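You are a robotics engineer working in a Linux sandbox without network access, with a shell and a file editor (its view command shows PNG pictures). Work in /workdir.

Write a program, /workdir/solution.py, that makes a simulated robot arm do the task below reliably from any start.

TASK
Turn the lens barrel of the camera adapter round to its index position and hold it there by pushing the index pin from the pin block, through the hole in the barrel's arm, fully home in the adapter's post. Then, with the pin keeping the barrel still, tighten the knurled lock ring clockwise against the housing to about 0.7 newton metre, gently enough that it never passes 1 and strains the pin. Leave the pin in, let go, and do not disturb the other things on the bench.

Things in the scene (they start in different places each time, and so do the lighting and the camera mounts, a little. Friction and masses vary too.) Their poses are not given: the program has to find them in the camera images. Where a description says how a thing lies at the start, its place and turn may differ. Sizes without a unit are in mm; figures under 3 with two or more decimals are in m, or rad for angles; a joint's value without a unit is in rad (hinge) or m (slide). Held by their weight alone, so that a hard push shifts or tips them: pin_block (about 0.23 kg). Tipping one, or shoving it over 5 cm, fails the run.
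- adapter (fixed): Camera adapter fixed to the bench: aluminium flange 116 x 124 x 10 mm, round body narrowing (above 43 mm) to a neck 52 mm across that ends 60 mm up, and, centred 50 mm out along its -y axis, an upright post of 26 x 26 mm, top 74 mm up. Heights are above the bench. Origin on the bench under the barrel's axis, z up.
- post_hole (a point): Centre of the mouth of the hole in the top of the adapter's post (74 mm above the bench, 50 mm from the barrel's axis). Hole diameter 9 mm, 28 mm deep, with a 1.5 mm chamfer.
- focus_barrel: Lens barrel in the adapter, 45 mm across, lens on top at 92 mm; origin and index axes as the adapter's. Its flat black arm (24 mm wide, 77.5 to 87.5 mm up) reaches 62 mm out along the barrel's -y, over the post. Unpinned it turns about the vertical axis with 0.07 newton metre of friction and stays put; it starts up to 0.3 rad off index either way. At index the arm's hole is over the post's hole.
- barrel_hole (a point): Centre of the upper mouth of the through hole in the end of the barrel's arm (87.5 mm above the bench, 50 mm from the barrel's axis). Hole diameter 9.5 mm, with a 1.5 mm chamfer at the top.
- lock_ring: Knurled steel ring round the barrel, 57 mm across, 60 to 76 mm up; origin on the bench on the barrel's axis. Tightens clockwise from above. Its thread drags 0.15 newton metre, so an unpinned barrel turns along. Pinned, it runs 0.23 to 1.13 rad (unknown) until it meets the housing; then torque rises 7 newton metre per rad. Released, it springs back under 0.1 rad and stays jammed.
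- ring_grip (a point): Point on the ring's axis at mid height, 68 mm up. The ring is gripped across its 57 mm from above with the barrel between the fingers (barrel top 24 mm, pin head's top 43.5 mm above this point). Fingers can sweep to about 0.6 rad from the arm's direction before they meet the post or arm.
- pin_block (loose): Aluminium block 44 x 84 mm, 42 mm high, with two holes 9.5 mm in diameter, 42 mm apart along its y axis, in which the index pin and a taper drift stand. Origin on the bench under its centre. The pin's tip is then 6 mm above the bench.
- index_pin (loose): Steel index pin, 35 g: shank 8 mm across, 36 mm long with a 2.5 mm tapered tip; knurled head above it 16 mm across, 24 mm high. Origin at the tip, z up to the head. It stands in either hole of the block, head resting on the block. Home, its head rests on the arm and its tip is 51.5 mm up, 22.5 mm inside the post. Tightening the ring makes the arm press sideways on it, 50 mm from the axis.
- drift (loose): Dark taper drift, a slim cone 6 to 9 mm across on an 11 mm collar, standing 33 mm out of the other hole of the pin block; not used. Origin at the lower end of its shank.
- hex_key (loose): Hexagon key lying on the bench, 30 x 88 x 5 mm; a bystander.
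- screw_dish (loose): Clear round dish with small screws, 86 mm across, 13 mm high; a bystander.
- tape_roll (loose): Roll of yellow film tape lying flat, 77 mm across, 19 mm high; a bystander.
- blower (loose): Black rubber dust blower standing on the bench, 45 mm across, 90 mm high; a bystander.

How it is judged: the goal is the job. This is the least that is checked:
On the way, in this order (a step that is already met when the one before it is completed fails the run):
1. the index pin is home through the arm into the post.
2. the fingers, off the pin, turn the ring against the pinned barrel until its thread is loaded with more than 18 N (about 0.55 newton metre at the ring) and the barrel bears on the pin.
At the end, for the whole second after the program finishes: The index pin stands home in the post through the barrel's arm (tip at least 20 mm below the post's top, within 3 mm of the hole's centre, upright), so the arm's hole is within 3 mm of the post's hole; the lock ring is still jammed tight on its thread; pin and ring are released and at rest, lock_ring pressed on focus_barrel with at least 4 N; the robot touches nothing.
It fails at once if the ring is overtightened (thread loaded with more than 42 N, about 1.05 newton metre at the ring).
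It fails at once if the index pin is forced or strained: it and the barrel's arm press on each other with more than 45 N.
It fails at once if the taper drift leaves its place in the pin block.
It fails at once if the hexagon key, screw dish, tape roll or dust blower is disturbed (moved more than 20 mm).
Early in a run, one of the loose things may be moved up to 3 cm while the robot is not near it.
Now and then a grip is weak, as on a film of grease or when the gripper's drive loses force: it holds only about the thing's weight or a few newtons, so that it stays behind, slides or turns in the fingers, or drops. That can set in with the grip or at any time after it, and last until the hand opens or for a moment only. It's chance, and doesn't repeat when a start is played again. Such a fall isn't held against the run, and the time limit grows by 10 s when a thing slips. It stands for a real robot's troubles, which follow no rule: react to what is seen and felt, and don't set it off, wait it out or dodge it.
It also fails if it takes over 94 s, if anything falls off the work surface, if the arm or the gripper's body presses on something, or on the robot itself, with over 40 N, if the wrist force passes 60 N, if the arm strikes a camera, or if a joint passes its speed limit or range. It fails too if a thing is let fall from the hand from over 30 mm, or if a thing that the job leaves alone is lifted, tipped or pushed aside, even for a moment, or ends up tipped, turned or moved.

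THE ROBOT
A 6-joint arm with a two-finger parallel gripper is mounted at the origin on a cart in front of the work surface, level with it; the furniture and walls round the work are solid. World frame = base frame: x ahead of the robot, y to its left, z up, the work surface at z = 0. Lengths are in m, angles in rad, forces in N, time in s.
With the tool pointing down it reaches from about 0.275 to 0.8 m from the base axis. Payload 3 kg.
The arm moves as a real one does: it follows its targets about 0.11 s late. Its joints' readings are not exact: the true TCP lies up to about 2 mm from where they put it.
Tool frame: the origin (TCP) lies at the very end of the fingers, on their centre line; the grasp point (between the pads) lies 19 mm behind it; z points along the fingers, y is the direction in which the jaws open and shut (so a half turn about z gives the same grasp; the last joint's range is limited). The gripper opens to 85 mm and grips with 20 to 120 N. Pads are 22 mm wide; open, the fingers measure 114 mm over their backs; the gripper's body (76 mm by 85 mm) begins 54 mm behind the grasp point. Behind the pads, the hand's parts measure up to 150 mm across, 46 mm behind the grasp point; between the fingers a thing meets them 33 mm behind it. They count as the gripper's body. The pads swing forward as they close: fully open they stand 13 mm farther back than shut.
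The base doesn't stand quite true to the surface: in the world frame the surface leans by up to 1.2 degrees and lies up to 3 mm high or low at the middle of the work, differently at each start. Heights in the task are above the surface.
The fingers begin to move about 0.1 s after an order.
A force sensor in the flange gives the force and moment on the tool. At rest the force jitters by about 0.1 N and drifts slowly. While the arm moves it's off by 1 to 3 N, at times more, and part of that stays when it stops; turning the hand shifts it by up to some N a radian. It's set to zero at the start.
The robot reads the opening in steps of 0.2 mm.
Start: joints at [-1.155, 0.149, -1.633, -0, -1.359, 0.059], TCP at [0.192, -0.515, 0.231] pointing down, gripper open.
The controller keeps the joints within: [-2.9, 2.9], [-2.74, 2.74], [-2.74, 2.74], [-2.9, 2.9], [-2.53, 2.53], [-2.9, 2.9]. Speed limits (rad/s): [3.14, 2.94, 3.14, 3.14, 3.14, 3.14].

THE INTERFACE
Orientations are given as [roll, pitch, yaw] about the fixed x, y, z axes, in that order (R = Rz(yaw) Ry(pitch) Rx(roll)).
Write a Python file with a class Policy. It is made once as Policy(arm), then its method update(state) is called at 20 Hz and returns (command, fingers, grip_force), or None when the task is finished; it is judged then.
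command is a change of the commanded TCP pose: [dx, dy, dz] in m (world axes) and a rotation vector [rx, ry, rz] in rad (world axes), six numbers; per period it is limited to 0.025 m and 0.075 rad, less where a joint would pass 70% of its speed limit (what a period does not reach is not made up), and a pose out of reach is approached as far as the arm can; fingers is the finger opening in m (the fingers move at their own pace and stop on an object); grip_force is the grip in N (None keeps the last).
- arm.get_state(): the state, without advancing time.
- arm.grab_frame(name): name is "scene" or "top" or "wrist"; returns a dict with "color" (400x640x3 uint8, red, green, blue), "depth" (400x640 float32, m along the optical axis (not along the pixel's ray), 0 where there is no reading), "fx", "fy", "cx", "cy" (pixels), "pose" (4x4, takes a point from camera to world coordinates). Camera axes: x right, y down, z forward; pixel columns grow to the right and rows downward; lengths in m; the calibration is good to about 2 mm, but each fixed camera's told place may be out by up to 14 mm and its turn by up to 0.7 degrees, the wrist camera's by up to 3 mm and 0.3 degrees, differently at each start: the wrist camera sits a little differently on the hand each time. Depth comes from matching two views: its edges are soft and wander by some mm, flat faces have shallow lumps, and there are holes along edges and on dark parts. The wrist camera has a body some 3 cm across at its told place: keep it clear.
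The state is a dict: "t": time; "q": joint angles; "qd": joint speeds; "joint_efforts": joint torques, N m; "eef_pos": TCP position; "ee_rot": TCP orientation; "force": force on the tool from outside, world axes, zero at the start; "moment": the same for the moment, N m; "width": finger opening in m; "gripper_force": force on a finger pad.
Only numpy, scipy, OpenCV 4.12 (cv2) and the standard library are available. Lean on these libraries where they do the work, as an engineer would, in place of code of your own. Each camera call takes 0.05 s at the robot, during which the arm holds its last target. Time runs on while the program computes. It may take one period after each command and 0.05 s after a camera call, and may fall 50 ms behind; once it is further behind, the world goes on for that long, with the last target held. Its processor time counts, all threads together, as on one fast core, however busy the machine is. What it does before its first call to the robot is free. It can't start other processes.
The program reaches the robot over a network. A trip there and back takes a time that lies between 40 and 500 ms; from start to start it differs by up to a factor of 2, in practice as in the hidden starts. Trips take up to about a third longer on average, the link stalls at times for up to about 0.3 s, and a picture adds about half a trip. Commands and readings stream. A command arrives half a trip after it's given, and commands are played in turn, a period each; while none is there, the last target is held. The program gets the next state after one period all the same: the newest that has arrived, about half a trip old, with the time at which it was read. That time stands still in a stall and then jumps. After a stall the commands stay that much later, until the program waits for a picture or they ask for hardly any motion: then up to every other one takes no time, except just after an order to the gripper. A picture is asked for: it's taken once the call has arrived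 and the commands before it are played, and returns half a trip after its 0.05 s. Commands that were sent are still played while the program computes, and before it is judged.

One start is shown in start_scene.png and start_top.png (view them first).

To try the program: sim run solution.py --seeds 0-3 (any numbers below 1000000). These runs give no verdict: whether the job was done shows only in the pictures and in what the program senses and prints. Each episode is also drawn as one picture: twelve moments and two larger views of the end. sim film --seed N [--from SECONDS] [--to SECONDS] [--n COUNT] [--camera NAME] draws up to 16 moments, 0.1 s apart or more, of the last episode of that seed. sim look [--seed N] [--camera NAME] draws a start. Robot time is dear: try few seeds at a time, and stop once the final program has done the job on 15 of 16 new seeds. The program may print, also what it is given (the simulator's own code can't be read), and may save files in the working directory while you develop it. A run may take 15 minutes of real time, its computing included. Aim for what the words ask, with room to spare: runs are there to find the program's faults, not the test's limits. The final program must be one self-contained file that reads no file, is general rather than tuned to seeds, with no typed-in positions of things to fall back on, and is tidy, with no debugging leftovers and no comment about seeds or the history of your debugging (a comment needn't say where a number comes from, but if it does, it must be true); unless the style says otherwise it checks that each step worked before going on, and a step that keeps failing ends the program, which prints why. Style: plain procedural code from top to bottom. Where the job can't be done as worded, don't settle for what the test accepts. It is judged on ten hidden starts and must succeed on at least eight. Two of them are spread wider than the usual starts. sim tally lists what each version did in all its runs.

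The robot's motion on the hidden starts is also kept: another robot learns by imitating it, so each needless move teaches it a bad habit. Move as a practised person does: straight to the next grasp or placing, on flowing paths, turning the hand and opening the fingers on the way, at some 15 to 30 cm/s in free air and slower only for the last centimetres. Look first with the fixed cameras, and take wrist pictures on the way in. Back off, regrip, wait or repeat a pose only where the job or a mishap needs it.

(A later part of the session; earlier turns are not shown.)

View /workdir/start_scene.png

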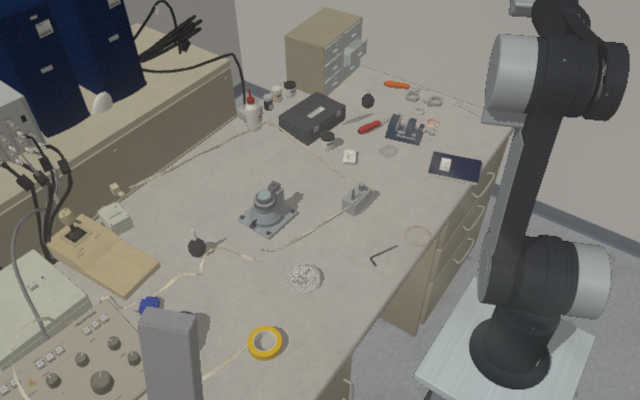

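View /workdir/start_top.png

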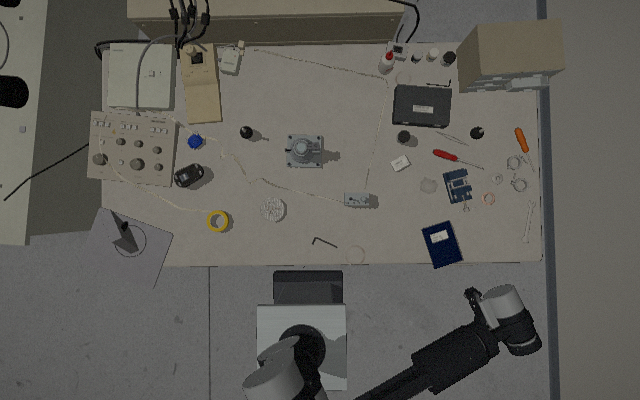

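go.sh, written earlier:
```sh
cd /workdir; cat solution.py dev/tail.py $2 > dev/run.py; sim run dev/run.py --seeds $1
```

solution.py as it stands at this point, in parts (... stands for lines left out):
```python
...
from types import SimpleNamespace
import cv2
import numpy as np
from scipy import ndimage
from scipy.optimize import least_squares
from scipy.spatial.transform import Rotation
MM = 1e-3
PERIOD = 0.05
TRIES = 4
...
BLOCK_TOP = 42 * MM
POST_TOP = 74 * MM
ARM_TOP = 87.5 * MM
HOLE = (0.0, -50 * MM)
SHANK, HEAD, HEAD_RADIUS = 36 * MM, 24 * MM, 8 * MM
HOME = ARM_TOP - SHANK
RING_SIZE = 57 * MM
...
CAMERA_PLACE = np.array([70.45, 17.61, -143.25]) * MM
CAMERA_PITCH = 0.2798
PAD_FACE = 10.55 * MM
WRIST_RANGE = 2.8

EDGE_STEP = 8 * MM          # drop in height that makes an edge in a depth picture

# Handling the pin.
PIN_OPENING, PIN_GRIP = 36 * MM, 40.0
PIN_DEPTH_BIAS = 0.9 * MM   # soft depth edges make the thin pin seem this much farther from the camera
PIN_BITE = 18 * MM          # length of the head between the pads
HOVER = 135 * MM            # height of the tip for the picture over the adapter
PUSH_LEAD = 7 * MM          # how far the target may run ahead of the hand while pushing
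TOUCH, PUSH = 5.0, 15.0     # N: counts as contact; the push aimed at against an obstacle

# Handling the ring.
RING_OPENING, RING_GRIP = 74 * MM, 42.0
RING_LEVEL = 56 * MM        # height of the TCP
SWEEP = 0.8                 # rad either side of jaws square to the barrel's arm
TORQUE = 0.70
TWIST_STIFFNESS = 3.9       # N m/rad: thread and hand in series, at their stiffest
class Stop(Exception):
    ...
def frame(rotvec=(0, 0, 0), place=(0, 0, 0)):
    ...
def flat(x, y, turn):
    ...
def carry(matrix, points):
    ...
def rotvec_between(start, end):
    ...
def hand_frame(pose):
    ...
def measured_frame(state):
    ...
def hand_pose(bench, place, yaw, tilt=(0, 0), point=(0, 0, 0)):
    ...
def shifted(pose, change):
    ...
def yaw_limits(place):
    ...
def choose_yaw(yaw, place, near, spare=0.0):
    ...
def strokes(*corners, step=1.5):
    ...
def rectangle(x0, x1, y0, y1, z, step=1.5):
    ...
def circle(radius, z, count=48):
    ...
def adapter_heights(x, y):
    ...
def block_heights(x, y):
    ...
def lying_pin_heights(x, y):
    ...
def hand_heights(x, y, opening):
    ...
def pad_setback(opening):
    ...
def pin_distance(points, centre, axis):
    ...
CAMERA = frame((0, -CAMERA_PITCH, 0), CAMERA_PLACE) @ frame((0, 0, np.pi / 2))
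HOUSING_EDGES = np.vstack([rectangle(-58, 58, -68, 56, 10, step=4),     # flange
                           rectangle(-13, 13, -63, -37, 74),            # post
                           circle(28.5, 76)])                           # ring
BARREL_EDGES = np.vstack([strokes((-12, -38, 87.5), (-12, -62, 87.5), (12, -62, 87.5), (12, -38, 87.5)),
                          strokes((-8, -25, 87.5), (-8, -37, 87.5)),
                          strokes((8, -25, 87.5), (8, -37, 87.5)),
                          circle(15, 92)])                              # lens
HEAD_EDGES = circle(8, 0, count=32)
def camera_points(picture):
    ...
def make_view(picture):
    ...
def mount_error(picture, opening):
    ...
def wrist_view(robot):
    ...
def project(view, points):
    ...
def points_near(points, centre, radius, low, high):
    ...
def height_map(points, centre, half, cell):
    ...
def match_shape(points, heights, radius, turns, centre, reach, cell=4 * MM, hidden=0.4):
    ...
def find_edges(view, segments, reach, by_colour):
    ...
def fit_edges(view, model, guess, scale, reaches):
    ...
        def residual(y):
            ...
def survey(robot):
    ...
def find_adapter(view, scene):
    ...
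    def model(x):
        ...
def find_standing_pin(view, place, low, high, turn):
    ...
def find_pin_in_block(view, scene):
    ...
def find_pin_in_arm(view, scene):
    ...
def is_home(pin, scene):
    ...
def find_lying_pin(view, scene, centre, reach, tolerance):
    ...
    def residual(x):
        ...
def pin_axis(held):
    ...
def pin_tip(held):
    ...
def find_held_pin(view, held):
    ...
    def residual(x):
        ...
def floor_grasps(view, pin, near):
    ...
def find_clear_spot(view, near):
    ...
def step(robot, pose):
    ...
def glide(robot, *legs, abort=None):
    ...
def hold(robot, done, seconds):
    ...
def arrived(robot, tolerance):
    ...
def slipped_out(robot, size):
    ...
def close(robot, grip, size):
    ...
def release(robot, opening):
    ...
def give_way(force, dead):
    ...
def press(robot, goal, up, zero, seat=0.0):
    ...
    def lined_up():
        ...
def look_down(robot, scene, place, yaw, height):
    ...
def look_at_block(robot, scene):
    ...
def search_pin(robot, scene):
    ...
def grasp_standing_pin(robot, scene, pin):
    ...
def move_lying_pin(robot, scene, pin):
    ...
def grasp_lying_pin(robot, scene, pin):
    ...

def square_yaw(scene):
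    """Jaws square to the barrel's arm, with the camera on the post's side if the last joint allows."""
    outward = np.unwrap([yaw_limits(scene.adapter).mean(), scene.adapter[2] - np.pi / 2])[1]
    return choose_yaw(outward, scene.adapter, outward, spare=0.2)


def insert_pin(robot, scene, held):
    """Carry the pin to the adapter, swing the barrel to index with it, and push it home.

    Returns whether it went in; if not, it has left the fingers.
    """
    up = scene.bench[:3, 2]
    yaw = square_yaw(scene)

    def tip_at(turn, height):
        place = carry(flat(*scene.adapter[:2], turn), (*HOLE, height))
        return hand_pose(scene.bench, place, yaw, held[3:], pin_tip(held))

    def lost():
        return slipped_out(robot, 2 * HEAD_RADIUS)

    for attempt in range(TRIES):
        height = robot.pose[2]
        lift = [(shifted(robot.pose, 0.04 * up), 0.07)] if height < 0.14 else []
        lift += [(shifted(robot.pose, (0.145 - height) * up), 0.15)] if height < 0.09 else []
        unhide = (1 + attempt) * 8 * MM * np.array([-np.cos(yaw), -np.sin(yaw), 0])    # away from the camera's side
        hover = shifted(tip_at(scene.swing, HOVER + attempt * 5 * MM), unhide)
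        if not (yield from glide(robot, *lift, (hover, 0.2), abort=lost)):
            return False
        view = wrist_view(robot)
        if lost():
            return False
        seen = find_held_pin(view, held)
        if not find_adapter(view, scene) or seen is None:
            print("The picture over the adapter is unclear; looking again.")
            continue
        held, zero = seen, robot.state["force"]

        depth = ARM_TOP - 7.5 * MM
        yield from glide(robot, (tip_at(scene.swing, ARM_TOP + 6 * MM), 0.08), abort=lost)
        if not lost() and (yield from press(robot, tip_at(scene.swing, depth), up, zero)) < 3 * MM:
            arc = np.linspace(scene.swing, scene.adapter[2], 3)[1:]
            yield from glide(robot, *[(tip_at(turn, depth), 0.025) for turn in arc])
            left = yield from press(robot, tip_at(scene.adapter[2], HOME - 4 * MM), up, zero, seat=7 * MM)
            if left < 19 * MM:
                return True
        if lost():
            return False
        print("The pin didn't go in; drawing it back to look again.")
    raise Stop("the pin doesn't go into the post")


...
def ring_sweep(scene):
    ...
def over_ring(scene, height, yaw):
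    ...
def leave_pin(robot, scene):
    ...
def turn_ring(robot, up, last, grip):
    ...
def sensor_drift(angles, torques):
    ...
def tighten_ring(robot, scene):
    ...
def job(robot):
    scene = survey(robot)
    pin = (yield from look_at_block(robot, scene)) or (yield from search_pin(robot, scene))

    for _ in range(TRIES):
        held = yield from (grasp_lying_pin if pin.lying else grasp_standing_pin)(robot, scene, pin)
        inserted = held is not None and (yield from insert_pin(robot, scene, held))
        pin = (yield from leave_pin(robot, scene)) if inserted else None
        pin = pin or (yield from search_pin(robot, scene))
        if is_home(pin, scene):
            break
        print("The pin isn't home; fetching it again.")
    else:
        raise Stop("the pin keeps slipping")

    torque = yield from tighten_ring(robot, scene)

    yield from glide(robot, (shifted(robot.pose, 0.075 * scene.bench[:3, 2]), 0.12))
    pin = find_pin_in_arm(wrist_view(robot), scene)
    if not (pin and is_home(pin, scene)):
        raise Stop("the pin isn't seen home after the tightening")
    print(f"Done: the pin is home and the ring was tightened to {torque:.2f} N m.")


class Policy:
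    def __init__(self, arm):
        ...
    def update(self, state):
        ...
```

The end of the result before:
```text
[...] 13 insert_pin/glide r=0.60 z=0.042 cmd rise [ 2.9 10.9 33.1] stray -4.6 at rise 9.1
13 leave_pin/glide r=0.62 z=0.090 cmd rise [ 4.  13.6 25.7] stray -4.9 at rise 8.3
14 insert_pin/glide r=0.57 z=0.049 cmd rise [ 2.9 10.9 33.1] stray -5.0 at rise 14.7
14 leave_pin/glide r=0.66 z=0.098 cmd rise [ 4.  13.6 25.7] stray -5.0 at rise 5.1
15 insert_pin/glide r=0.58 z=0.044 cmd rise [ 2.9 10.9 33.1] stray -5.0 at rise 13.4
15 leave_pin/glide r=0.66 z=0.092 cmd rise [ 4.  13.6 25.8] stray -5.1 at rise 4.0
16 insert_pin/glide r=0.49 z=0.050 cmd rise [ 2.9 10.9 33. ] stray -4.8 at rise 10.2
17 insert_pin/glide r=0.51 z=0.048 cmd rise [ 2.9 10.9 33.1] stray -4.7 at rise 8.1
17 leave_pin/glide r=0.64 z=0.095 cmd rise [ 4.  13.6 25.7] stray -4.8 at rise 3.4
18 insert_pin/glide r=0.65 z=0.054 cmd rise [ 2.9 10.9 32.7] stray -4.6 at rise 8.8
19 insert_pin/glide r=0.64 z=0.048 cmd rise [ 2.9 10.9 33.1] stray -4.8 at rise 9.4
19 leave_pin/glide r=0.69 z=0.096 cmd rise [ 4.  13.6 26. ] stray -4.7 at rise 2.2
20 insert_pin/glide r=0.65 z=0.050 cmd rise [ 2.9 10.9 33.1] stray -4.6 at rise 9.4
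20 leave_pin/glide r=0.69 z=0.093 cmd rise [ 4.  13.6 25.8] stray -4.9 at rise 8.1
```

```bash
cd /workdir && cp solution.py dev/v12.py && cat > dev/lift_probe.py <<'E'

def job(robot):
    base = hand_pose(np.eye(4), (0.5, -0.28, 0.135), -1.55)
    up = np.array([0, 0, 1.0]); out = np.r_[base[:2] / np.hypot(*base[:2]), 0]
    yield from glide(robot, (shifted(base, 0.06 * up), 0.2))
    for a, b, c in [(0, 0, 0), (4, 4, 2), (5.5, 4, 2), (5, 8, 2), (4, 0, 1), (5, 4, 0), (7, 8, 2)]:
        yield from glide(robot, (shifted(base, 0.03 * up), 0.15), (base, 0.05))
        for _ in range(11): yield step(robot, robot.pose)
        n = len(robot.history)
        legs = [(shifted(base, (a * out + b * up) * MM), 0.07)] if a else []
        yield from glide(robot, *legs, (shifted(base, (c * out + 40 * up) * MM), 0.07), (shifted(base, 0.095 * up), 0.15))
        for _ in range(3): yield step(robot, robot.pose)
        E = np.array([s['eef_pos'] for s in robot.history[n:]]) - base[:3]
        E = E[(E[:, 2] < 0.045) & (np.linalg.norm(E - E[0], axis=1) > 1e-4)]
        print((a, b, c), ' '.join('%.0f:%.1f' % (e[2] * 1e3, e @ out * 1e3) for e in E))
E
cat solution.py dev/lift_probe.py > dev/run.py; sim run dev/run.py --seeds 1
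```

```text
seed 1: ran (22.13 s)
  peaks (forces smoothed over 0.04 s; joint_speed as a share of its limit): {'wrist_N': 1.18, 'joint_speed': 0.27}
  printed:
    (0, 0, 0) 0:0.1 2:-2.9 5:-3.9 9:-3.9 13:-3.2 25:-1.3 34:-0.5 41:-0.3
    (4, 4, 2) 0:0.2 -0:0.7 1:1.2 4:1.7 7:1.7 10:1.5 15:1.4 21:1.5 30:1.6 37:1.7 43:1.7
    (5.5, 4, 2) -0:0.2 -0:1.3 2:2.6 4:3.2 7:3.2 10:2.7 13:2.4 21:2.0 28:1.9 36:1.9 43:1.8
    (5, 8, 2) 1:0.7 4:1.5 5:1.8 10:2.7 13:2.4 18:2.0 24:1.7 30:1.6 39:1.6
    (4, 0, 1) -1:0.0 -1:-0.2 -2:0.4 -1:1.6 2:2.2 5:1.5 9:1.1 15:1.1 23:1.2 29:1.3 37:1.2 44:1.1
    (5, 4, 0) 0:0.2 -0:0.2 0:1.3 2:2.3 4:2.7 7:2.4 9:1.8 16:0.9 19:0.7 29:0.4 36:0.3 45:0.2
    (7, 8, 2) 0:0.3 1:1.4 3:2.8 6:3.9 10:4.7 13:4.2 17:3.2 22:2.6 31:1.9 38:1.7
seed 1 drawn, picture: /workdir/pics/film_49_1.png
1 run
```

```bash
cd /workdir && python3 - <<'E'
s=open('solution.py').read()
s=s.replace('''HOVER = 135 * MM ''','''LIFT_STRAY = 3.5 * MM       # aimed outwards as a lift begins, when joint friction draws the hand inwards
HOVER = 135 * MM ''')
s=s.replace('''def insert_pin(robot, scene, held):
''','''def draw_out(pose, up):
    """Legs that draw the pin straight out of a hole."""
    outward = np.r_[pose[:2], 0] / np.hypot(*pose[:2])
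    return [(shifted(pose, 4 * MM * up + LIFT_STRAY * outward), 0.07), (shifted(pose, 0.04 * up), 0.07)]


def insert_pin(robot, scene, held):
''')
s=s.replace("lift = [(shifted(robot.pose, 0.04 * up), 0.07)] if height < 0.14 else []","lift = draw_out(robot.pose, up) if height < 0.14 else []")
open('solution.py','w').write(s)
E
diff dev/v12.py solution.py; bash dev/go.sh 210-211; sim tally | tail -1
python3 - <<'E'
import pickle,numpy as np
np.set_printoptions(precision=1,suppress=True,linewidth=200)
for n in (21,22):
    L=pickle.load(open(f'/workdir/data/r{n}.pkl','rb'))['log']
    i=[k for k,l in enumerate(L) if 'insert_pin' in l[2]][0]
    e0=L[i][0]['eef_pos']; out=np.r_[e0[:2],0]/np.hypot(*e0[:2])
    E=np.array([l[0]['eef_pos'] for l in L[i:i+35]])-e0
    E=E[(E[:,2]<0.045)&(np.linalg.norm(E,axis=1)>1e-4)]
    print(n,' '.join('%.0f:%.1f'%(e[2]*1e3,e@out*1e3) for e in E))
    F=np.array([np.linalg.norm(l[0]['force']) for l in L]); k=F.argmax()
    for l in L[k-10:k+25:2]: print('  %.2f'%l[0]['t'],l[0]['force'],'%.2f'%l[0]['moment'][2],'%.1f %.0f'%(l[0]['width']*1e3,l[0]['gripper_force']),l[2][-30:])
E
```

```text
40a41
> LIFT_STRAY = 3.5 * MM       # aimed outwards as a lift begins, when joint friction draws the hand inwards
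723a725,730
> def draw_out(pose, up):
>     """Legs that draw the pin straight out of a hole."""
>     outward = np.r_[pose[:2], 0] / np.hypot(*pose[:2])
>     return [(shifted(pose, 4 * MM * up + LIFT_STRAY * outward), 0.07), (shifted(pose, 0.04 * up), 0.07)]
> 
> 
741c748
<         lift = [(shifted(robot.pose, 0.04 * up), 0.07)] if height < 0.14 else []
---
>         lift = draw_out(robot.pose, up) if height < 0.14 else []
seed 210: ran (21.09 s, 0.54 s of it while the program computed)
  peaks (forces smoothed over 0.04 s; joint_speed as a share of its limit): {'wrist_N': 49.37, 'joint_speed': 0.37}
  printed:
      find_held_pin (array([ 0.065,  0.   , 42.662]), array([ 0.401, -0.314, 42.362]))
      find_adapter (True, array([ 0.623, -0.151,  0.088]), np.float64(-0.113))
      press t=8.2 1.4
      press t=10.9 4.2
      find_adapter (True, array([ 0.623, -0.151,  0.085]), np.float64(0.031))
      is_home (np.True_, array([0.913, 0.096, 0.224]), np.float64(0.031))
    The ring isn't tight yet; taking a new grip.
      find_adapter (True, array([ 0.623, -0.152,  0.085]), np.float64(-0.023))
      is_home (np.True_, array([-2.319, -0.027,  0.627]), np.float64(-0.023))
    Done: the pin is home and the ring was tightened to 0.74 N m.
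    saved r21
seed 211: ran (28.37 s, 0.63 s of it while the program computed)
  peaks (forces smoothed over 0.04 s; joint_speed as a share of its limit): {'wrist_N': 17.93, 'joint_speed': 0.33}
  printed:
      find_held_pin (array([-0.282,  0.   , 42.617]), array([ 0.015,  0.266, 42.57 ]))
      find_adapter (True, array([ 0.648, -0.131,  0.113]), np.float64(0.277))
      press t=8.7 1.5
      press t=12.3 23.8
    The pin didn't go in; drawing it back to look again.
      find_held_pin (array([ 0.015,  0.266, 42.57 ]), array([ 0.24 ,  0.215, 42.508]))
      find_adapter (True, array([ 0.648, -0.131,  0.113]), np.float64(0.026))
      press t=15.6 0.8
      press t=18.0 3.9
      find_adapter (True, array([ 0.648, -0.131,  0.103]), np.float64(0.026))
      is_home (np.True_, array([ 0.795,  0.044, -0.019]), np.float64(0.026))
      find_adapter (True, array([ 0.647, -0.131,  0.115]), np.float64(-0.033))
      is_home (np.True_, array([-2.379, -0.191,  0.252]), np.float64(-0.033))
    Done: the pin is home and the ring was tightened to 0.71 N m.
    saved r22
seed 210 drawn, picture: /workdir/pics/film_51_210.png
seed 211 drawn, picture: /workdir/pics/film_51_211.png
2 run
The program as it stands hasn't run.
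21 0:0.2 2:-0.3 3:-1.1 5:-1.6 11:-1.7 18:-1.6 24:-1.3 33:-1.1 40:-0.9
  13.86 [-0.5 -0.1  0.7] 0.05 74.0 0 tighten_ring/glide
  13.96 [-0.6 -0.1 -0.3] 0.03 74.0 0 hten_ring/turn_ring/close/hold
  14.06 [-1.2  0.   0.4] 0.05 74.0 0 hten_ring/turn_ring/close/hold
  14.16 [-1.7  0.1 -0.1] 0.07 74.0 0 hten_ring/turn_ring/close/hold
  14.24 [-0.8  0.3  0.1] 0.03 69.4 0 hten_ring/turn_ring/close/hold
  14.35 [-21.9 -12.7  47.1] 0.01 55.8 41 tighten_ring/release/hold
  14.45 [-14.9  -3.   46.8] 0.01 55.8 41 tighten_ring/release/hold
  14.56 [-14.9  -2.5  47. ] 0.02 55.8 41 tighten_ring/release/hold
  14.66 [-13.2  -3.2  36.1] 0.02 56.5 22 tighten_ring/release/hold
  14.73 [-2.   0.2 -1.3] 0.05 66.4 0 tighten_ring/hold
  14.86 [-1.   0.1  0.5] 0.04 74.0 0 tighten_ring/hold
  14.95 [-0.9  0.4  0.1] 0.03 74.0 0 tighten_ring/glide
  15.06 [-0.8  0.4  0. ] 0.03 74.0 0 tighten_ring/glide
  15.16 [-0.6  0.5  0.2] 0.02 74.0 0 hten_ring/turn_ring/close/hold
  15.26 [-0.8  0.4  0.2] 0.02 74.0 0 hten_ring/turn_ring/close/hold
  15.35 [-0.7  0.5  0.4] 0.02 74.0 0 hten_ring/turn_ring/close/hold
  15.44 [-0.4  0.7  0.3] 0.02 74.0 0 hten_ring/turn_ring/close/hold
  15.54 [-0.6  0.6  0. ] 0.01 63.6 0 hten_ring/turn_ring/close/hold
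22 0:0.1 1:-0.4 2:-1.2 5:-1.8 11:-1.6 16:-1.2 23:-0.6 32:-0.2 37:-0.1
  20.61 [-0.7  0.7 -0.2] -0.01 74.0 0 tighten_ring/glide
  20.71 [ 1.   0.  -0.3] 0.00 74.0 0 hten_ring/turn_ring/close/hold
  20.81 [-0.4 -0.5  0.2] -0.01 74.0 0 hten_ring/turn_ring/close/hold
  20.91 [0.6 0.3 0.9] -0.00 74.0 0 hten_ring/turn_ring/close/hold
  21.01 [0.1 0.1 1.1] 0.01 69.4 0 hten_ring/turn_ring/close/hold
  21.11 [-3.8  0.8 20.1] 0.02 55.6 47 tighten_ring/turn_ring
  21.19 [-4.6  0.9 17.6] 0.02 55.6 46 tighten_ring/turn_ring
  21.31 [-4.1  1.1 18.5] 0.00 55.6 46 tighten_ring/turn_ring
  21.41 [-4.3  0.6 18. ] 0.07 55.6 46 tighten_ring/turn_ring
  21.51 [-4.   0.3 17.8] 0.10 55.6 46 tighten_ring/turn_ring
  21.59 [-3.8  0.  17.7] 0.22 55.6 46 tighten_ring/turn_ring
  21.71 [-4.  -0.6 17.9] 0.23 55.6 46 tighten_ring/turn_ring
  21.79 [-4.6 -0.1 17.9] 0.22 55.6 46 tighten_ring/turn_ring
  21.91 [-4.2  0.  17.9] 0.20 55.6 46 tighten_ring/turn_ring
  22.00 [-4.   0.4 18. ] 0.22 55.6 46 tighten_ring/turn_ring
  22.11 [-3.4 -0.5 17.9] 0.24 55.6 46 tighten_ring/turn_ring
  22.20 [-3.8  0.3 18. ] 0.22 55.6 46 tighten_ring/turn_ring
  22.31 [-4.8 -0.2 18.5] 0.20 55.6 46 tighten_ring/turn_ring
```

```bash
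cd /workdir && python3 - <<'E'
import pickle,numpy as np
from scipy.spatial.transform import Rotation as R
np.set_printoptions(precision=1,suppress=True,linewidth=200)
for n in range(0,23):
    L=pickle.load(open(f'/workdir/data/r{n}.pkl','rb'))['log']
    W=np.array([l[0]['width'] for l in L])
    for i in range(5,len(L)-8):
        if W[i]<0.058 and W[i]>0.05 and W[i-1]>=0.058 and W[i+2]>0.05:
            s=L[i+3][0]; Rm=R.from_euler('xyz',s['ee_rot']).as_matrix(); z=L[i-3][0]
            pk=max(np.linalg.norm(l[0]['force']-z['force']) for l in L[i-1:i+4])
            print(n,'t%.1f'%s['t'],'F tool',Rm.T@(s['force']-z['force']),'pk %.0f'%pk,'M tool',np.round(Rm.T@(s['moment']-z['moment']),2),'w %.1f g %.0f'%(s['width']*1e3,s['gripper_force']),'err',(s['eef_pos']-L[i][1][:3])*1e3,'moved',(s['eef_pos']-z['eef_pos'])*1e3, 'w',W[i-3:i+2]*1e3)
L=pickle.load(open(f'/workdir/data/r21.pkl','rb'))['log']
for l in L:
    if 15.4<l[0]['t']<18.5: print('  %.2f'%l[0]['t'],l[0]['force'],'%.2f'%l[0]['moment'][2],'%.1f %.0f'%(l[0]['width']*1e3,l[0]['gripper_force']),l[1][:3]*1e3,l[0]['eef_pos']*1e3)
E
sim film --seed 210 --from 13.9 --to 15.9 --n 4 --camera wrist
```

```text
0 t16.4 F tool [ -3.7  12.7 -27.2] pk 33 M tool [-2.7 -0.7 -0. ] w 55.2 g 62 err [ 0.1 -0.3  0.9] moved [-0.1 -0.1  0.3] w [73.5 67.1 59.9 56.4 55.2]
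1 t16.8 F tool [ -3.5   0.5 -24.5] pk 25 M tool [ 0.1 -0.6  0. ] w 55.1 g 64 err [ 0.2 -0.3  0.7] moved [0.2 0.2 0.3] w [72.5 65.8 58.8 55.1 55.1]
2 t13.8 F tool [ -2.8   4.9 -23.2] pk 25 M tool [-1.2 -0.5  0. ] w 55.4 g 58 err [ 0.2 -0.6  0.6] moved [ 0.2 -0.1  0.3] w [73.5 67.1 59.9 55.4 55.4]
3 t15.2 F tool [ -4.2   3.  -21.2] pk 22 M tool [-0.5 -0.7 -0. ] w 55.2 g 59 err [ 0.2 -0.6  0.8] moved [ 0.2 -0.   0.3] w [71.6 64.7 59.9 56.4 55.2]
4 t15.3 F tool [ -4.6   8.2 -27.6] pk 30 M tool [-1.9 -0.9 -0. ] w 55.2 g 57 err [ 0.  -0.4  0.5] moved [ 0.2 -0.2  0.3] w [74.  71.6 63.6 55.2 55.2]
5 t15.1 F tool [ -1.    1.9 -26.8] pk 27 M tool [-0.3 -0.   0.1] w 55.4 g 60 err [ 0.7 -0.7  0.9] moved [0.9 0.3 0.3] w [74.  72.5 64.7 57.5 55.4]
6 t17.6 F tool [ -4.5   0.4 -24.9] pk 27 M tool [ 0.1 -0.8  0. ] w 55.2 g 59 err [ 0.3 -0.3  0.8] moved [ 0.4 -0.   0.3] w [74.  69.4 61.2 56.4 55.2]
9 t30.8 F tool [ -4.1   2.1 -21.5] pk 26 M tool [-0.3 -0.8  0. ] w 55.2 g 58 err [ 0.2 -0.3  0.8] moved [ 0.3 -0.   0.2] w [74.  71.6 64.7 57.5 55.2]
9 t34.3 F tool [ -6.5   1.9 -27.2] pk 29 M tool [-0.2 -1.   0. ] w 55.1 g 58 err [-0.2  0.1  2.7] moved [0.5 0.3 0.3] w [74.  65.8 58.8 55.1 55.1]
10 t37.6 F tool [ -4.9   0.3 -25. ] pk 27 M tool [-0.  -0.8 -0. ] w 55.2 g 59 err [ 0.2 -0.2  0.6] moved [0.4 0.  0.3] w [74.  68.3 61.2 55.2 55.2]
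11 t17.4 F tool [ 2.4  1.7 -7.8] pk 13 M tool [-0.4  0.4 -0. ] w 57.7 g 41 err [ 1.3 -0.5  2.3] moved [ 0.9 -0.3 -2.3] w [72.  72.  59.1 57.7 57.7]
11 t47.5 F tool [ -4.3   1.7 -20.7] pk 24 M tool [-0.5 -0.7  0. ] w 55.2 g 59 err [ 0.1 -0.5  0.6] moved [ 0.3 -0.1  0.2] w [74.  69.4 62.3 55.2 55.2]
12 t15.9 F tool [ -4.   18.8 -37.8] pk 43 M tool [-4.3 -0.7  0. ] w 55.4 g 56 err [-0.2  0.6  0.8] moved [ 0.1 -0.4  0.3] w [74.  70.5 64.7 57.5 55.4]
12 t20.5 F tool [-13.5  -4.5 -33.5] pk 37 M tool [ 1.2 -2.4 -0. ] w 55.1 g 55 err [ 1.  -0.5  3.7] moved [ 0.7  0.3 -1.7] w [72.5 68.3 59.9 55.1 55.1]
13 t16.0 F tool [ -3.1   0.6 -17.3] pk 19 M tool [-0.2 -0.5 -0. ] w 55.6 g 47 err [0.2 0.  0.6] moved [0.2 0.  0.2] w [70.5 65.8 58.8 55.6 55.6]
14 t14.8 F tool [ -5.1  10.1 -24.2] pk 28 M tool [-2.3 -0.9 -0. ] w 55.6 g 46 err [0.1 0.  0.7] moved [ 0.1 -0.3  0.3] w [74.  68.3 62.3 56.4 55.6]
15 t14.5 F tool [ -2.6   0.2 -17.3] pk 18 M tool [ 0.1 -0.6 -0. ] w 55.6 g 47 err [ 0.1 -0.2  0.6] moved [0.3 0.  0.2] w [74.  69.4 65.8 55.6 55.6]
16 t15.4 F tool [ -1.6   3.4 -16.4] pk 19 M tool [-0.7 -0.3 -0. ] w 55.6 g 46 err [ 0.2 -0.5  0.6] moved [ 0.2 -0.   0.2] w [70.5 63.6 58.8 55.6 55.6]
17 t13.7 F tool [ -2.7   1.3 -18. ] pk 20 M tool [-0.2 -0.4  0. ] w 55.6 g 47 err [0.2 0.1 0.6] moved [0.3 0.  0.2] w [74.  68.3 61.2 55.6 55.6]
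18 t14.5 F tool [ -3.    6.1 -20.9] pk 24 M tool [-1.4 -0.7 -0. ] w 55.6 g 46 err [ 0.2 -0.   0.6] moved [ 0.1 -0.1  0.2] w [72.5 68.3 61.2 55.6 55.6]
19 t16.2 F tool [ -4.7  11.5 -24.7] pk 28 M tool [-2.7 -0.9 -0. ] w 55.6 g 45 err [-0.1 -0.3  0.7] moved [ 0.2 -0.2  0.1] w [74.  73.5 68.3 56.4 55.6]
20 t14.7 F tool [ -5.8  12.5 -27. ] pk 32 M tool [-3.1 -1.2  0. ] w 55.6 g 46 err [ 0.1 -0.   0.7] moved [ 0.1 -0.4  0.3] w [74.  70.5 61.2 55.6 55.6]
21 t14.5 F tool [ -8.6  10.9 -47.2] pk 54 M tool [-2.4 -1.6  0. ] w 55.8 g 41 err [-0.3  0.2  1. ] moved [-0.7 -1.2  0.5] w [73.5 69.4 59.9 55.8 55.8]
21 t15.8 F tool [ -9.9   6.5 -29.9] pk 34 M tool [-1.6 -1.8 -0. ] w 55.6 g 53 err [ 0.  -0.2  0.3] moved [-0.1 -0.5  0.3] w [74.  68.3 63.6 55.6 55.6]
22 t21.3 F tool [ -3.9   1.8 -17.4] pk 20 M tool [-0.6 -0.6 -0. ] w 55.6 g 46 err [ 0.1 -0.4  0.6] moved [ 0.3 -0.1  0.2] w [74.  69.4 62.3 55.6 55.6]
  15.41 [-0.7  0.7  0. ] 0.02 74.0 0 [ 623.2 -150.8   54.8] [ 623.3 -150.4   55. ]
  15.44 [-0.4  0.7  0.3] 0.02 74.0 0 [ 623.2 -150.8   54.8] [ 623.3 -150.4   55. ]
  15.51 [-0.7  0.6  0.3] 0.02 68.3 0 [ 623.2 -150.8   54.8] [ 623.3 -150.4   55. ]
  15.54 [-0.6  0.6  0. ] 0.01 63.6 0 [ 623.2 -150.8   54.8] [ 623.3 -150.4   55. ]
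  15.61 [-14.3  -3.   22.8] 0.07 55.6 52 [ 623.1 -150.8   55. ] [ 623.2 -150.9   55.4]
  15.66 [-12.    2.6  32.1] 0.04 55.6 53 [ 623.1 -150.8   55.3] [ 623.1 -150.9   55.3]
  15.70 [-12.4   2.7  30.5] 0.04 55.6 53 [ 623.1 -150.8   55.5] [ 623.1 -151.    55.3]
  15.76 [-12.1   2.3  30.2] 0.02 55.6 53 [ 623.1 -150.8   55.8] [ 623.1 -151.    55.3]
  15.80 [-12.2   2.3  30.1] 0.02 55.6 53 [ 623.1 -150.8   56. ] [ 623.1 -151.    55.3]
  15.85 [-12.2   2.2  30.1] 0.03 55.6 53 [ 623.  -150.8   56.3] [ 623.1 -151.    55.3]
  15.90 [-13.1   2.3  30.6] 0.11 55.6 53 [ 623.  -150.8   56.5] [ 623.1 -151.    55.3]
  15.96 [-13.    1.6  29.5] 0.10 55.6 53 [ 623.  -150.8   56.8] [ 623.1 -151.    55.3]
  16.00 [-12.4   2.3  29.4] 0.09 55.6 53 [ 623.  -150.8   57. ] [ 623.1 -151.    55.3]
  16.06 [-12.1   1.5  29.4] 0.22 55.6 53 [ 622.9 -150.8   57.3] [ 623.1 -151.    55.3]
  16.11 [-11.9   2.2  29.7] 0.21 55.6 53 [ 622.9 -150.8   57.5] [ 623.1 -151.    55.3]
  16.14 [-12.2   1.8  30. ] 0.22 55.6 53 [ 622.9 -150.8   57.7] [ 623.1 -151.    55.3]
  16.21 [-11.9   1.7  29.3] 0.22 55.6 53 [ 622.9 -150.8   58. ] [ 623.1 -150.9   55.3]
  16.26 [-9.2  0.6 28.3] 0.24 55.6 53 [ 622.9 -150.8   58.2] [ 623.1 -150.9   55.3]
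  16.31 [-9.3  1.6 28.5] 0.21 55.6 52 [ 622.9 -150.8   58.4] [ 623.1 -150.9   55.3]
  16.36 [-9.3  1.6 28.3] 0.20 55.6 52 [ 622.9 -150.8   58.7] [ 623.1 -150.9   55.3]
  16.41 [-9.6  1.9 28.5] 0.22 55.6 52 [ 622.9 -150.8   58.9] [ 623.1 -150.9   55.3]
  16.46 [-7.3  1.3 28.4] 0.22 55.6 52 [ 622.9 -150.8   59.1] [ 623.  -150.9   55.4]
  16.49 [-6.3  0.9 27.3] 0.23 55.6 52 [ 622.9 -150.8   59.3] [ 623.  -150.9   55.4]
  16.56 [-5.5  1.7 27.8] 0.19 55.6 52 [ 622.9 -150.8   59.6] [ 623.  -150.9   55.4]
  16.61 [-6.4  2.  27.3] 0.23 55.6 52 [ 622.9 -150.8   59.8] [ 623.  -150.9   55.4]
  16.66 [-6.8  1.2 28. ] 0.24 55.6 52 [ 622.9 -150.8   60. ] [ 623.  -150.9   55.4]
  16.68 [-4.9  1.1 23.6] 0.24 55.6 52 [ 622.9 -150.8   60.2] [ 623.  -150.9   55.4]
  16.75 [-3.2  0.2 16. ] 0.21 55.6 51 [ 622.9 -150.8   60.2] [ 623.  -150.9   55.5]
  16.81 [-3.4 -0.2 16.6] 0.21 55.6 51 [ 622.9 -150.8   60.3] [ 623.  -150.9   55.5]
  16.85 [-3.   0.7 16.7] 0.22 55.6 51 [ 622.9 -150.8   60.4] [ 623.  -150.9   55.5]
  16.91 [-2.4  1.  16.2] 0.23 55.6 51 [ 622.9 -150.8   60.5] [ 623.  -150.9   55.5]
  16.96 [-0.1  0.6 14.9] 0.31 55.6 51 [ 622.9 -150.8   60.5] [ 622.9 -150.8   55.5]
  17.01 [ 0.8  1.1 15.1] 0.31 55.6 51 [ 622.9 -150.8   60.6] [ 622.9 -150.8   55.5]
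  17.06 [ 0.8  2.  14.9] 0.39 55.6 51 [ 622.9 -150.8   60.6] [ 622.9 -150.8   55.5]
  17.11 [ 1.4  2.7 14.9] 0.43 55.6 51 [ 622.9 -150.8   60.7] [ 622.9 -150.8   55.5]
  17.14 [ 2.1  3.5 14.6] 0.46 55.6 51 [ 622.9 -150.8   60.8] [ 622.9 -150.8   55.5]
  17.19 [2.2 2.8 6.6] 0.50 55.6 50 [ 622.9 -150.8   60.8] [ 623.  -150.8   55.6]
  17.26 [2.7 3.5 5.8] 0.52 55.6 51 [ 622.9 -150.8   60.8] [ 623.  -150.8   55.6]
  17.31 [3.  3.2 5.8] 0.53 55.6 51 [ 622.9 -150.8   60.8] [ 623.  -150.8   55.6]
  17.35 [3.1 3.4 5.7] 0.54 55.6 51 [ 622.9 -150.8   60.8] [ 623.  -150.7   55.6]
  17.39 [3.2 3.5 6.2] 0.56 55.6 51 [ 622.9 -150.8   60.8] [ 623.  -150.7   55.6]
  17.46 [4.3 4.3 6.1] 0.57 55.6 51 [ 622.9 -150.8   60.8] [ 623.  -150.7   55.6]
  17.51 [4.2 4.5 5.9] 0.60 55.6 51 [ 622.9 -150.8   60.8] [ 623.  -150.7   55.6]
  17.56 [3.7 4.2 5.8] 0.64 55.6 51 [ 622.9 -150.8   60.8] [ 623.  -150.7   55.6]
  17.61 [4.1 4.4 5.4] 0.64 55.6 51 [ 622.9 -150.8   60.8] [ 623.  -150.7   55.6]
  17.65 [4.6 4.  5.5] 0.64 55.6 51 [ 622.9 -150.8   60.8] [ 623.  -150.7   55.6]
  17.71 [4.7 4.3 5.1] 0.64 55.6 51 [ 622.9 -150.8   60.8] [ 623.  -150.7   55.6]
  17.76 [4.4 4.  5.7] 0.66 55.6 51 [ 622.9 -150.8   60.8] [ 623.  -150.7   55.6]
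  17.80 [4.  4.4 5.7] 0.69 55.6 51 [ 622.9 -150.8   60.8] [ 623.  -150.7   55.6]
  17.86 [3.9 4.6 5.3] 0.69 55.6 51 [ 622.9 -150.8   60.8] [ 623.  -150.7   55.6]
  17.90 [4.5 4.4 5.1] 0.70 55.6 51 [ 622.9 -150.8   60.8] [ 623.  -150.7   55.6]
  17.95 [4.2 4.8 5. ] 0.72 55.6 51 [ 622.9 -150.8   60.8] [ 623.  -150.7   55.6]
  17.99 [4.8 4.8 4.5] 0.73 55.6 51 [ 622.9 -150.8   60.8] [ 623.  -150.7   55.6]
  18.03 [4.8 5.7 4.4] 0.74 55.6 51 [ 622.9 -150.8   60.8] [ 623.  -150.7   55.6]
  18.11 [5.  5.1 5.1] 0.73 55.6 51 [ 622.9 -150.8   60.8] [ 623.  -150.7   55.6]
  18.16 [5.2 5.4 5. ] 0.73 55.6 51 [ 622.9 -150.8   60.8] [ 623.  -150.7   55.6]
  18.20 [5.2 5.  5. ] 0.73 55.6 51 [ 622.9 -150.8   60.8] [ 623.  -150.7   55.6]
  18.25 [5.3 5.5 4.8] 0.73 55.6 51 [ 622.9 -150.8   60.8] [ 623.  -150.7   55.6]
  18.31 [ 0.6 -2.5  2.5] -0.01 61.4 0 [ 622.9 -150.8   60.8] [ 622.8 -150.9   55.6]
  18.36 [ 0.4 -1.2  1.3] -0.01 68.4 0 [ 622.9 -150.8   60.8] [ 622.4 -150.7   55.6]
  18.40 [-0.  -0.5 -0.1] -0.01 73.3 0 [ 622.9 -150.8   60.8] [ 622.  -150.6   55.7]
  18.46 [ 0.4 -0.3  0.2] -0.02 74.0 0 [ 622.9 -150.8   60.8] [ 621.8 -150.6   56.5]
picture: /workdir/pics/part_22_210.png
```

```bash
cd /workdir && sed -i 's/^LIFT_STRAY = 3.5 \* MM /LIFT_STRAY = 4.5 * MM /' solution.py && cat > dev/ring_probe.py <<'E'

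np.set_printoptions(precision=1, suppress=True)
def tighten_ring(robot, scene):
    up = scene.bench[:3, 2]
    yaw, last = ring_sweep(scene)
    base = over_ring(scene, RING_LEVEL, yaw)
    Rm = hand_frame(base)[:3, :3]
    for off, grips in [(0, (20, 42)), (1, (20, 42)), (1, (42,)), (2, (42,)), (3, (42,)), (4, (42,)), (5, (20, 42)), (-1, (20, 42))]:
        goal = shifted(base, off * MM * Rm[:, 1])
        if off or len(grips) == 1:
            yield from glide(robot, (shifted(base, 0.02 * up - off * 0 * Rm[:, 1]), 0.08))
        yield from glide(robot, (goal, 0.08 if not off else 0.04))
        for _ in range(5): yield step(robot, robot.pose)
        n = len(robot.history); zero = robot.state['force']; out = []
        yield from close(robot, grips[0], RING_SIZE)
        e = Rm.T @ (robot.history[-6]['eef_pos'] - base[:3]) * 1e3
        for _ in range(2): yield step(robot, robot.pose)
        out.append((Rm.T @ (robot.state['force'] - zero), round(robot.state['gripper_force']), round(robot.state['width'] * 1e3, 1)))
        if len(grips) > 1:
            robot.grip = grips[1]
            for _ in range(13): yield step(robot, robot.pose)
            out.append((Rm.T @ (robot.state['force'] - zero), round(robot.state['gripper_force'])))
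        print(off, grips, 'at', e, out, 'moved', Rm.T @ (robot.state['eef_pos'] - base[:3]) * 1e3 - e)
        yield from release(robot, RING_OPENING)
    raise Stop('probe')
E
cat solution.py dev/ring_probe.py > dev/run.py; sim run dev/run.py --seeds 210
```

```text
seed 210: stopped at 30.16 s: the force at the wrist passed 60 N (30.16 s, 0.38 s of it while the program computed)
  peaks (forces smoothed over 0.04 s; joint_speed as a share of its limit): {'wrist_N': 61.9, 'joint_speed': 0.37}
  printed:
    0 (20, 42) at [-0.4 -1.1 -0.5] [(array([-13.4,   4.7, -31.6]), 22, 56.4), (array([-15.4,   4.8, -39.6]), 43)] moved [ 0.5  1.3 -0.4]
    1 (20, 42) at [ 0.8  1.  -1.4] [(array([ -5.3,  -6.9, -24.2]), 25, 56.2), (array([ -6.9,  -6.4, -31.6]), 44)] moved [-0.1 -0.6 -0. ]
    1 (42,) at [ 0.9  1.1 -1.4] [(array([ -9.7, -11.1, -32. ]), 47, 55.6)] moved [ 0.  -0.6 -0.1]
    2 (42,) at [ 0.4  1.2 -1.5] [(array([ -9.9, -14.8, -31.9]), 48, 55.6)] moved [ 0.1 -0.6 -0.1]
    3 (42,) at [-0.1  1.4 -1.4] [(array([-18.7, -25.5, -50.8]), 41, 55.8)] moved [ 1.4 -0.5 -0.5]
    4 (42,) at [ 0.3  3.1 -1.4] [(array([-19.4, -24.3, -51.1]), 39, 55.8)] moved [ 0.8 -2.4 -0.4]
seed 210 drawn, picture: /workdir/pics/film_52_210.png
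1 run
```

```bash
cd /workdir && python3 - <<'E'
import pickle,numpy as np
np.set_printoptions(precision=1,suppress=True,linewidth=200)
for n in [2,3,4,5,6,9,10,11,12,13,14,15,16,17,18,19,20,21,22]:
    L=pickle.load(open(f'/workdir/data/r{n}.pkl','rb'))['log']
    W=np.array([l[0]['width'] for l in L])
    a=[k for k,l in enumerate(L) if 'tighten' in l[2]]
    if not a: continue
    a=a[0]
    i=[i for i in range(a,len(L)) if W[i]<0.058][0]
    p=L[i-3][1][:3]; r=np.r_[p[:2],0]/np.hypot(*p[:2]); t=np.array([-r[1],r[0],0]); B=np.array([r,t])
    z=L[i-3][0]
    print(n,'descent cmd',B@(p-L[a-1][1][:3])*1e3,'err at pic',B@(L[a][0]['eef_pos']-L[a-1][1][:3])*1e3,'err at close',B@(z['eef_pos']-p)*1e3,'F',np.r_[B@(L[i+2][0]['force']-z['force']),(L[i+2][0]['force']-z['force'])[2]],'base effort %.0f'%z['joint_efforts'][0])
E
```

```text
2 descent cmd [-0.9  0.5] err at pic [ -3.  -17.5] err at close [ 0.  -0.6] F [-5.5 -0.3 22.7] base effort 12
3 descent cmd [-0.1  1.7] err at pic [ -2.1 -18.9] err at close [ 0.1 -0.6] F [-4.6  0.8 21.5] base effort 11
4 descent cmd [0.7 1.6] err at pic [  6.2 -18.4] err at close [-0.2 -0.3] F [-8.6 -5.  28.5] base effort 12
5 descent cmd [-0.4  0.6] err at pic [ -4.1 -15.6] err at close [-0.1 -1. ] F [-1.9  0.2 26. ] base effort 13
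6 descent cmd [0.7 1.4] err at pic [-2.5 -9.9] err at close [-0.1 -0.3] F [-3.   2.9 24.7] base effort 11
9 descent cmd [-0.7  0.3] err at pic [ 1.5 -8.1] err at close [-0.1 -0.2] F [-4.1  0.3 22.4] base effort 12
10 descent cmd [0.4 4.5] err at pic [ 0.6 -2.1] err at close [-0.2 -0.2] F [-3.7  3.5 24.4] base effort 11
11 descent cmd [-1.9  2.1] err at pic [ 1.  -4.3] err at close [-0.  -0.4] F [-4.6  1.  19.4] base effort 12
12 descent cmd [-1.1 -0.8] err at pic [  8.5 -30.4] err at close [-0.3  1. ] F [-13.1 -14.1  38.9] base effort 1
13 descent cmd [0.1 0.3] err at pic [ -2.4 -16.6] err at close [0. 0.] F [-2.7  1.5 17.7] base effort 11
14 descent cmd [ 1.6 -0.4] err at pic [  6.3 -14.1] err at close [-0.2  0.3] F [-8.9 -6.7 24.8] base effort 11
15 descent cmd [ 0.7 -0.1] err at pic [ 4.8 -6.6] err at close [-0.2 -0.2] F [-2.4  1.2 18.1] base effort 10
16 descent cmd [-1.8 -0.2] err at pic [ -5.1 -13.6] err at close [-0.  -0.5] F [-3.4 -0.1 17. ] base effort 14
17 descent cmd [-0.8  0.2] err at pic [ -1.3 -10.6] err at close [-0.1  0.1] F [-2.1  1.4 17.7] base effort 11
18 descent cmd [-0.8 -0.2] err at pic [  6.8 -30.1] err at close [-0.   0.1] F [-5.6 -3.5 20.6] base effort 8
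19 descent cmd [0.7 0.9] err at pic [  4.4 -23.5] err at close [-0.2 -0.1] F [-11.5  -7.   22.8] base effort 11
20 descent cmd [ 0.2 -0.4] err at pic [ 5.2 -6.5] err at close [-0.   0.4] F [-10.5  -9.5  26.6] base effort -1
21 descent cmd [ 0.  -1.2] err at pic [  4.5 -11.5] err at close [-0.   1.4] F [-12.7  -6.7  47.2] base effort -7
22 descent cmd [-0.6  0.2] err at pic [  8.9 -22.4] err at close [-0.1 -0.3] F [-4.6 -0.1 16.7] base effort 12
```

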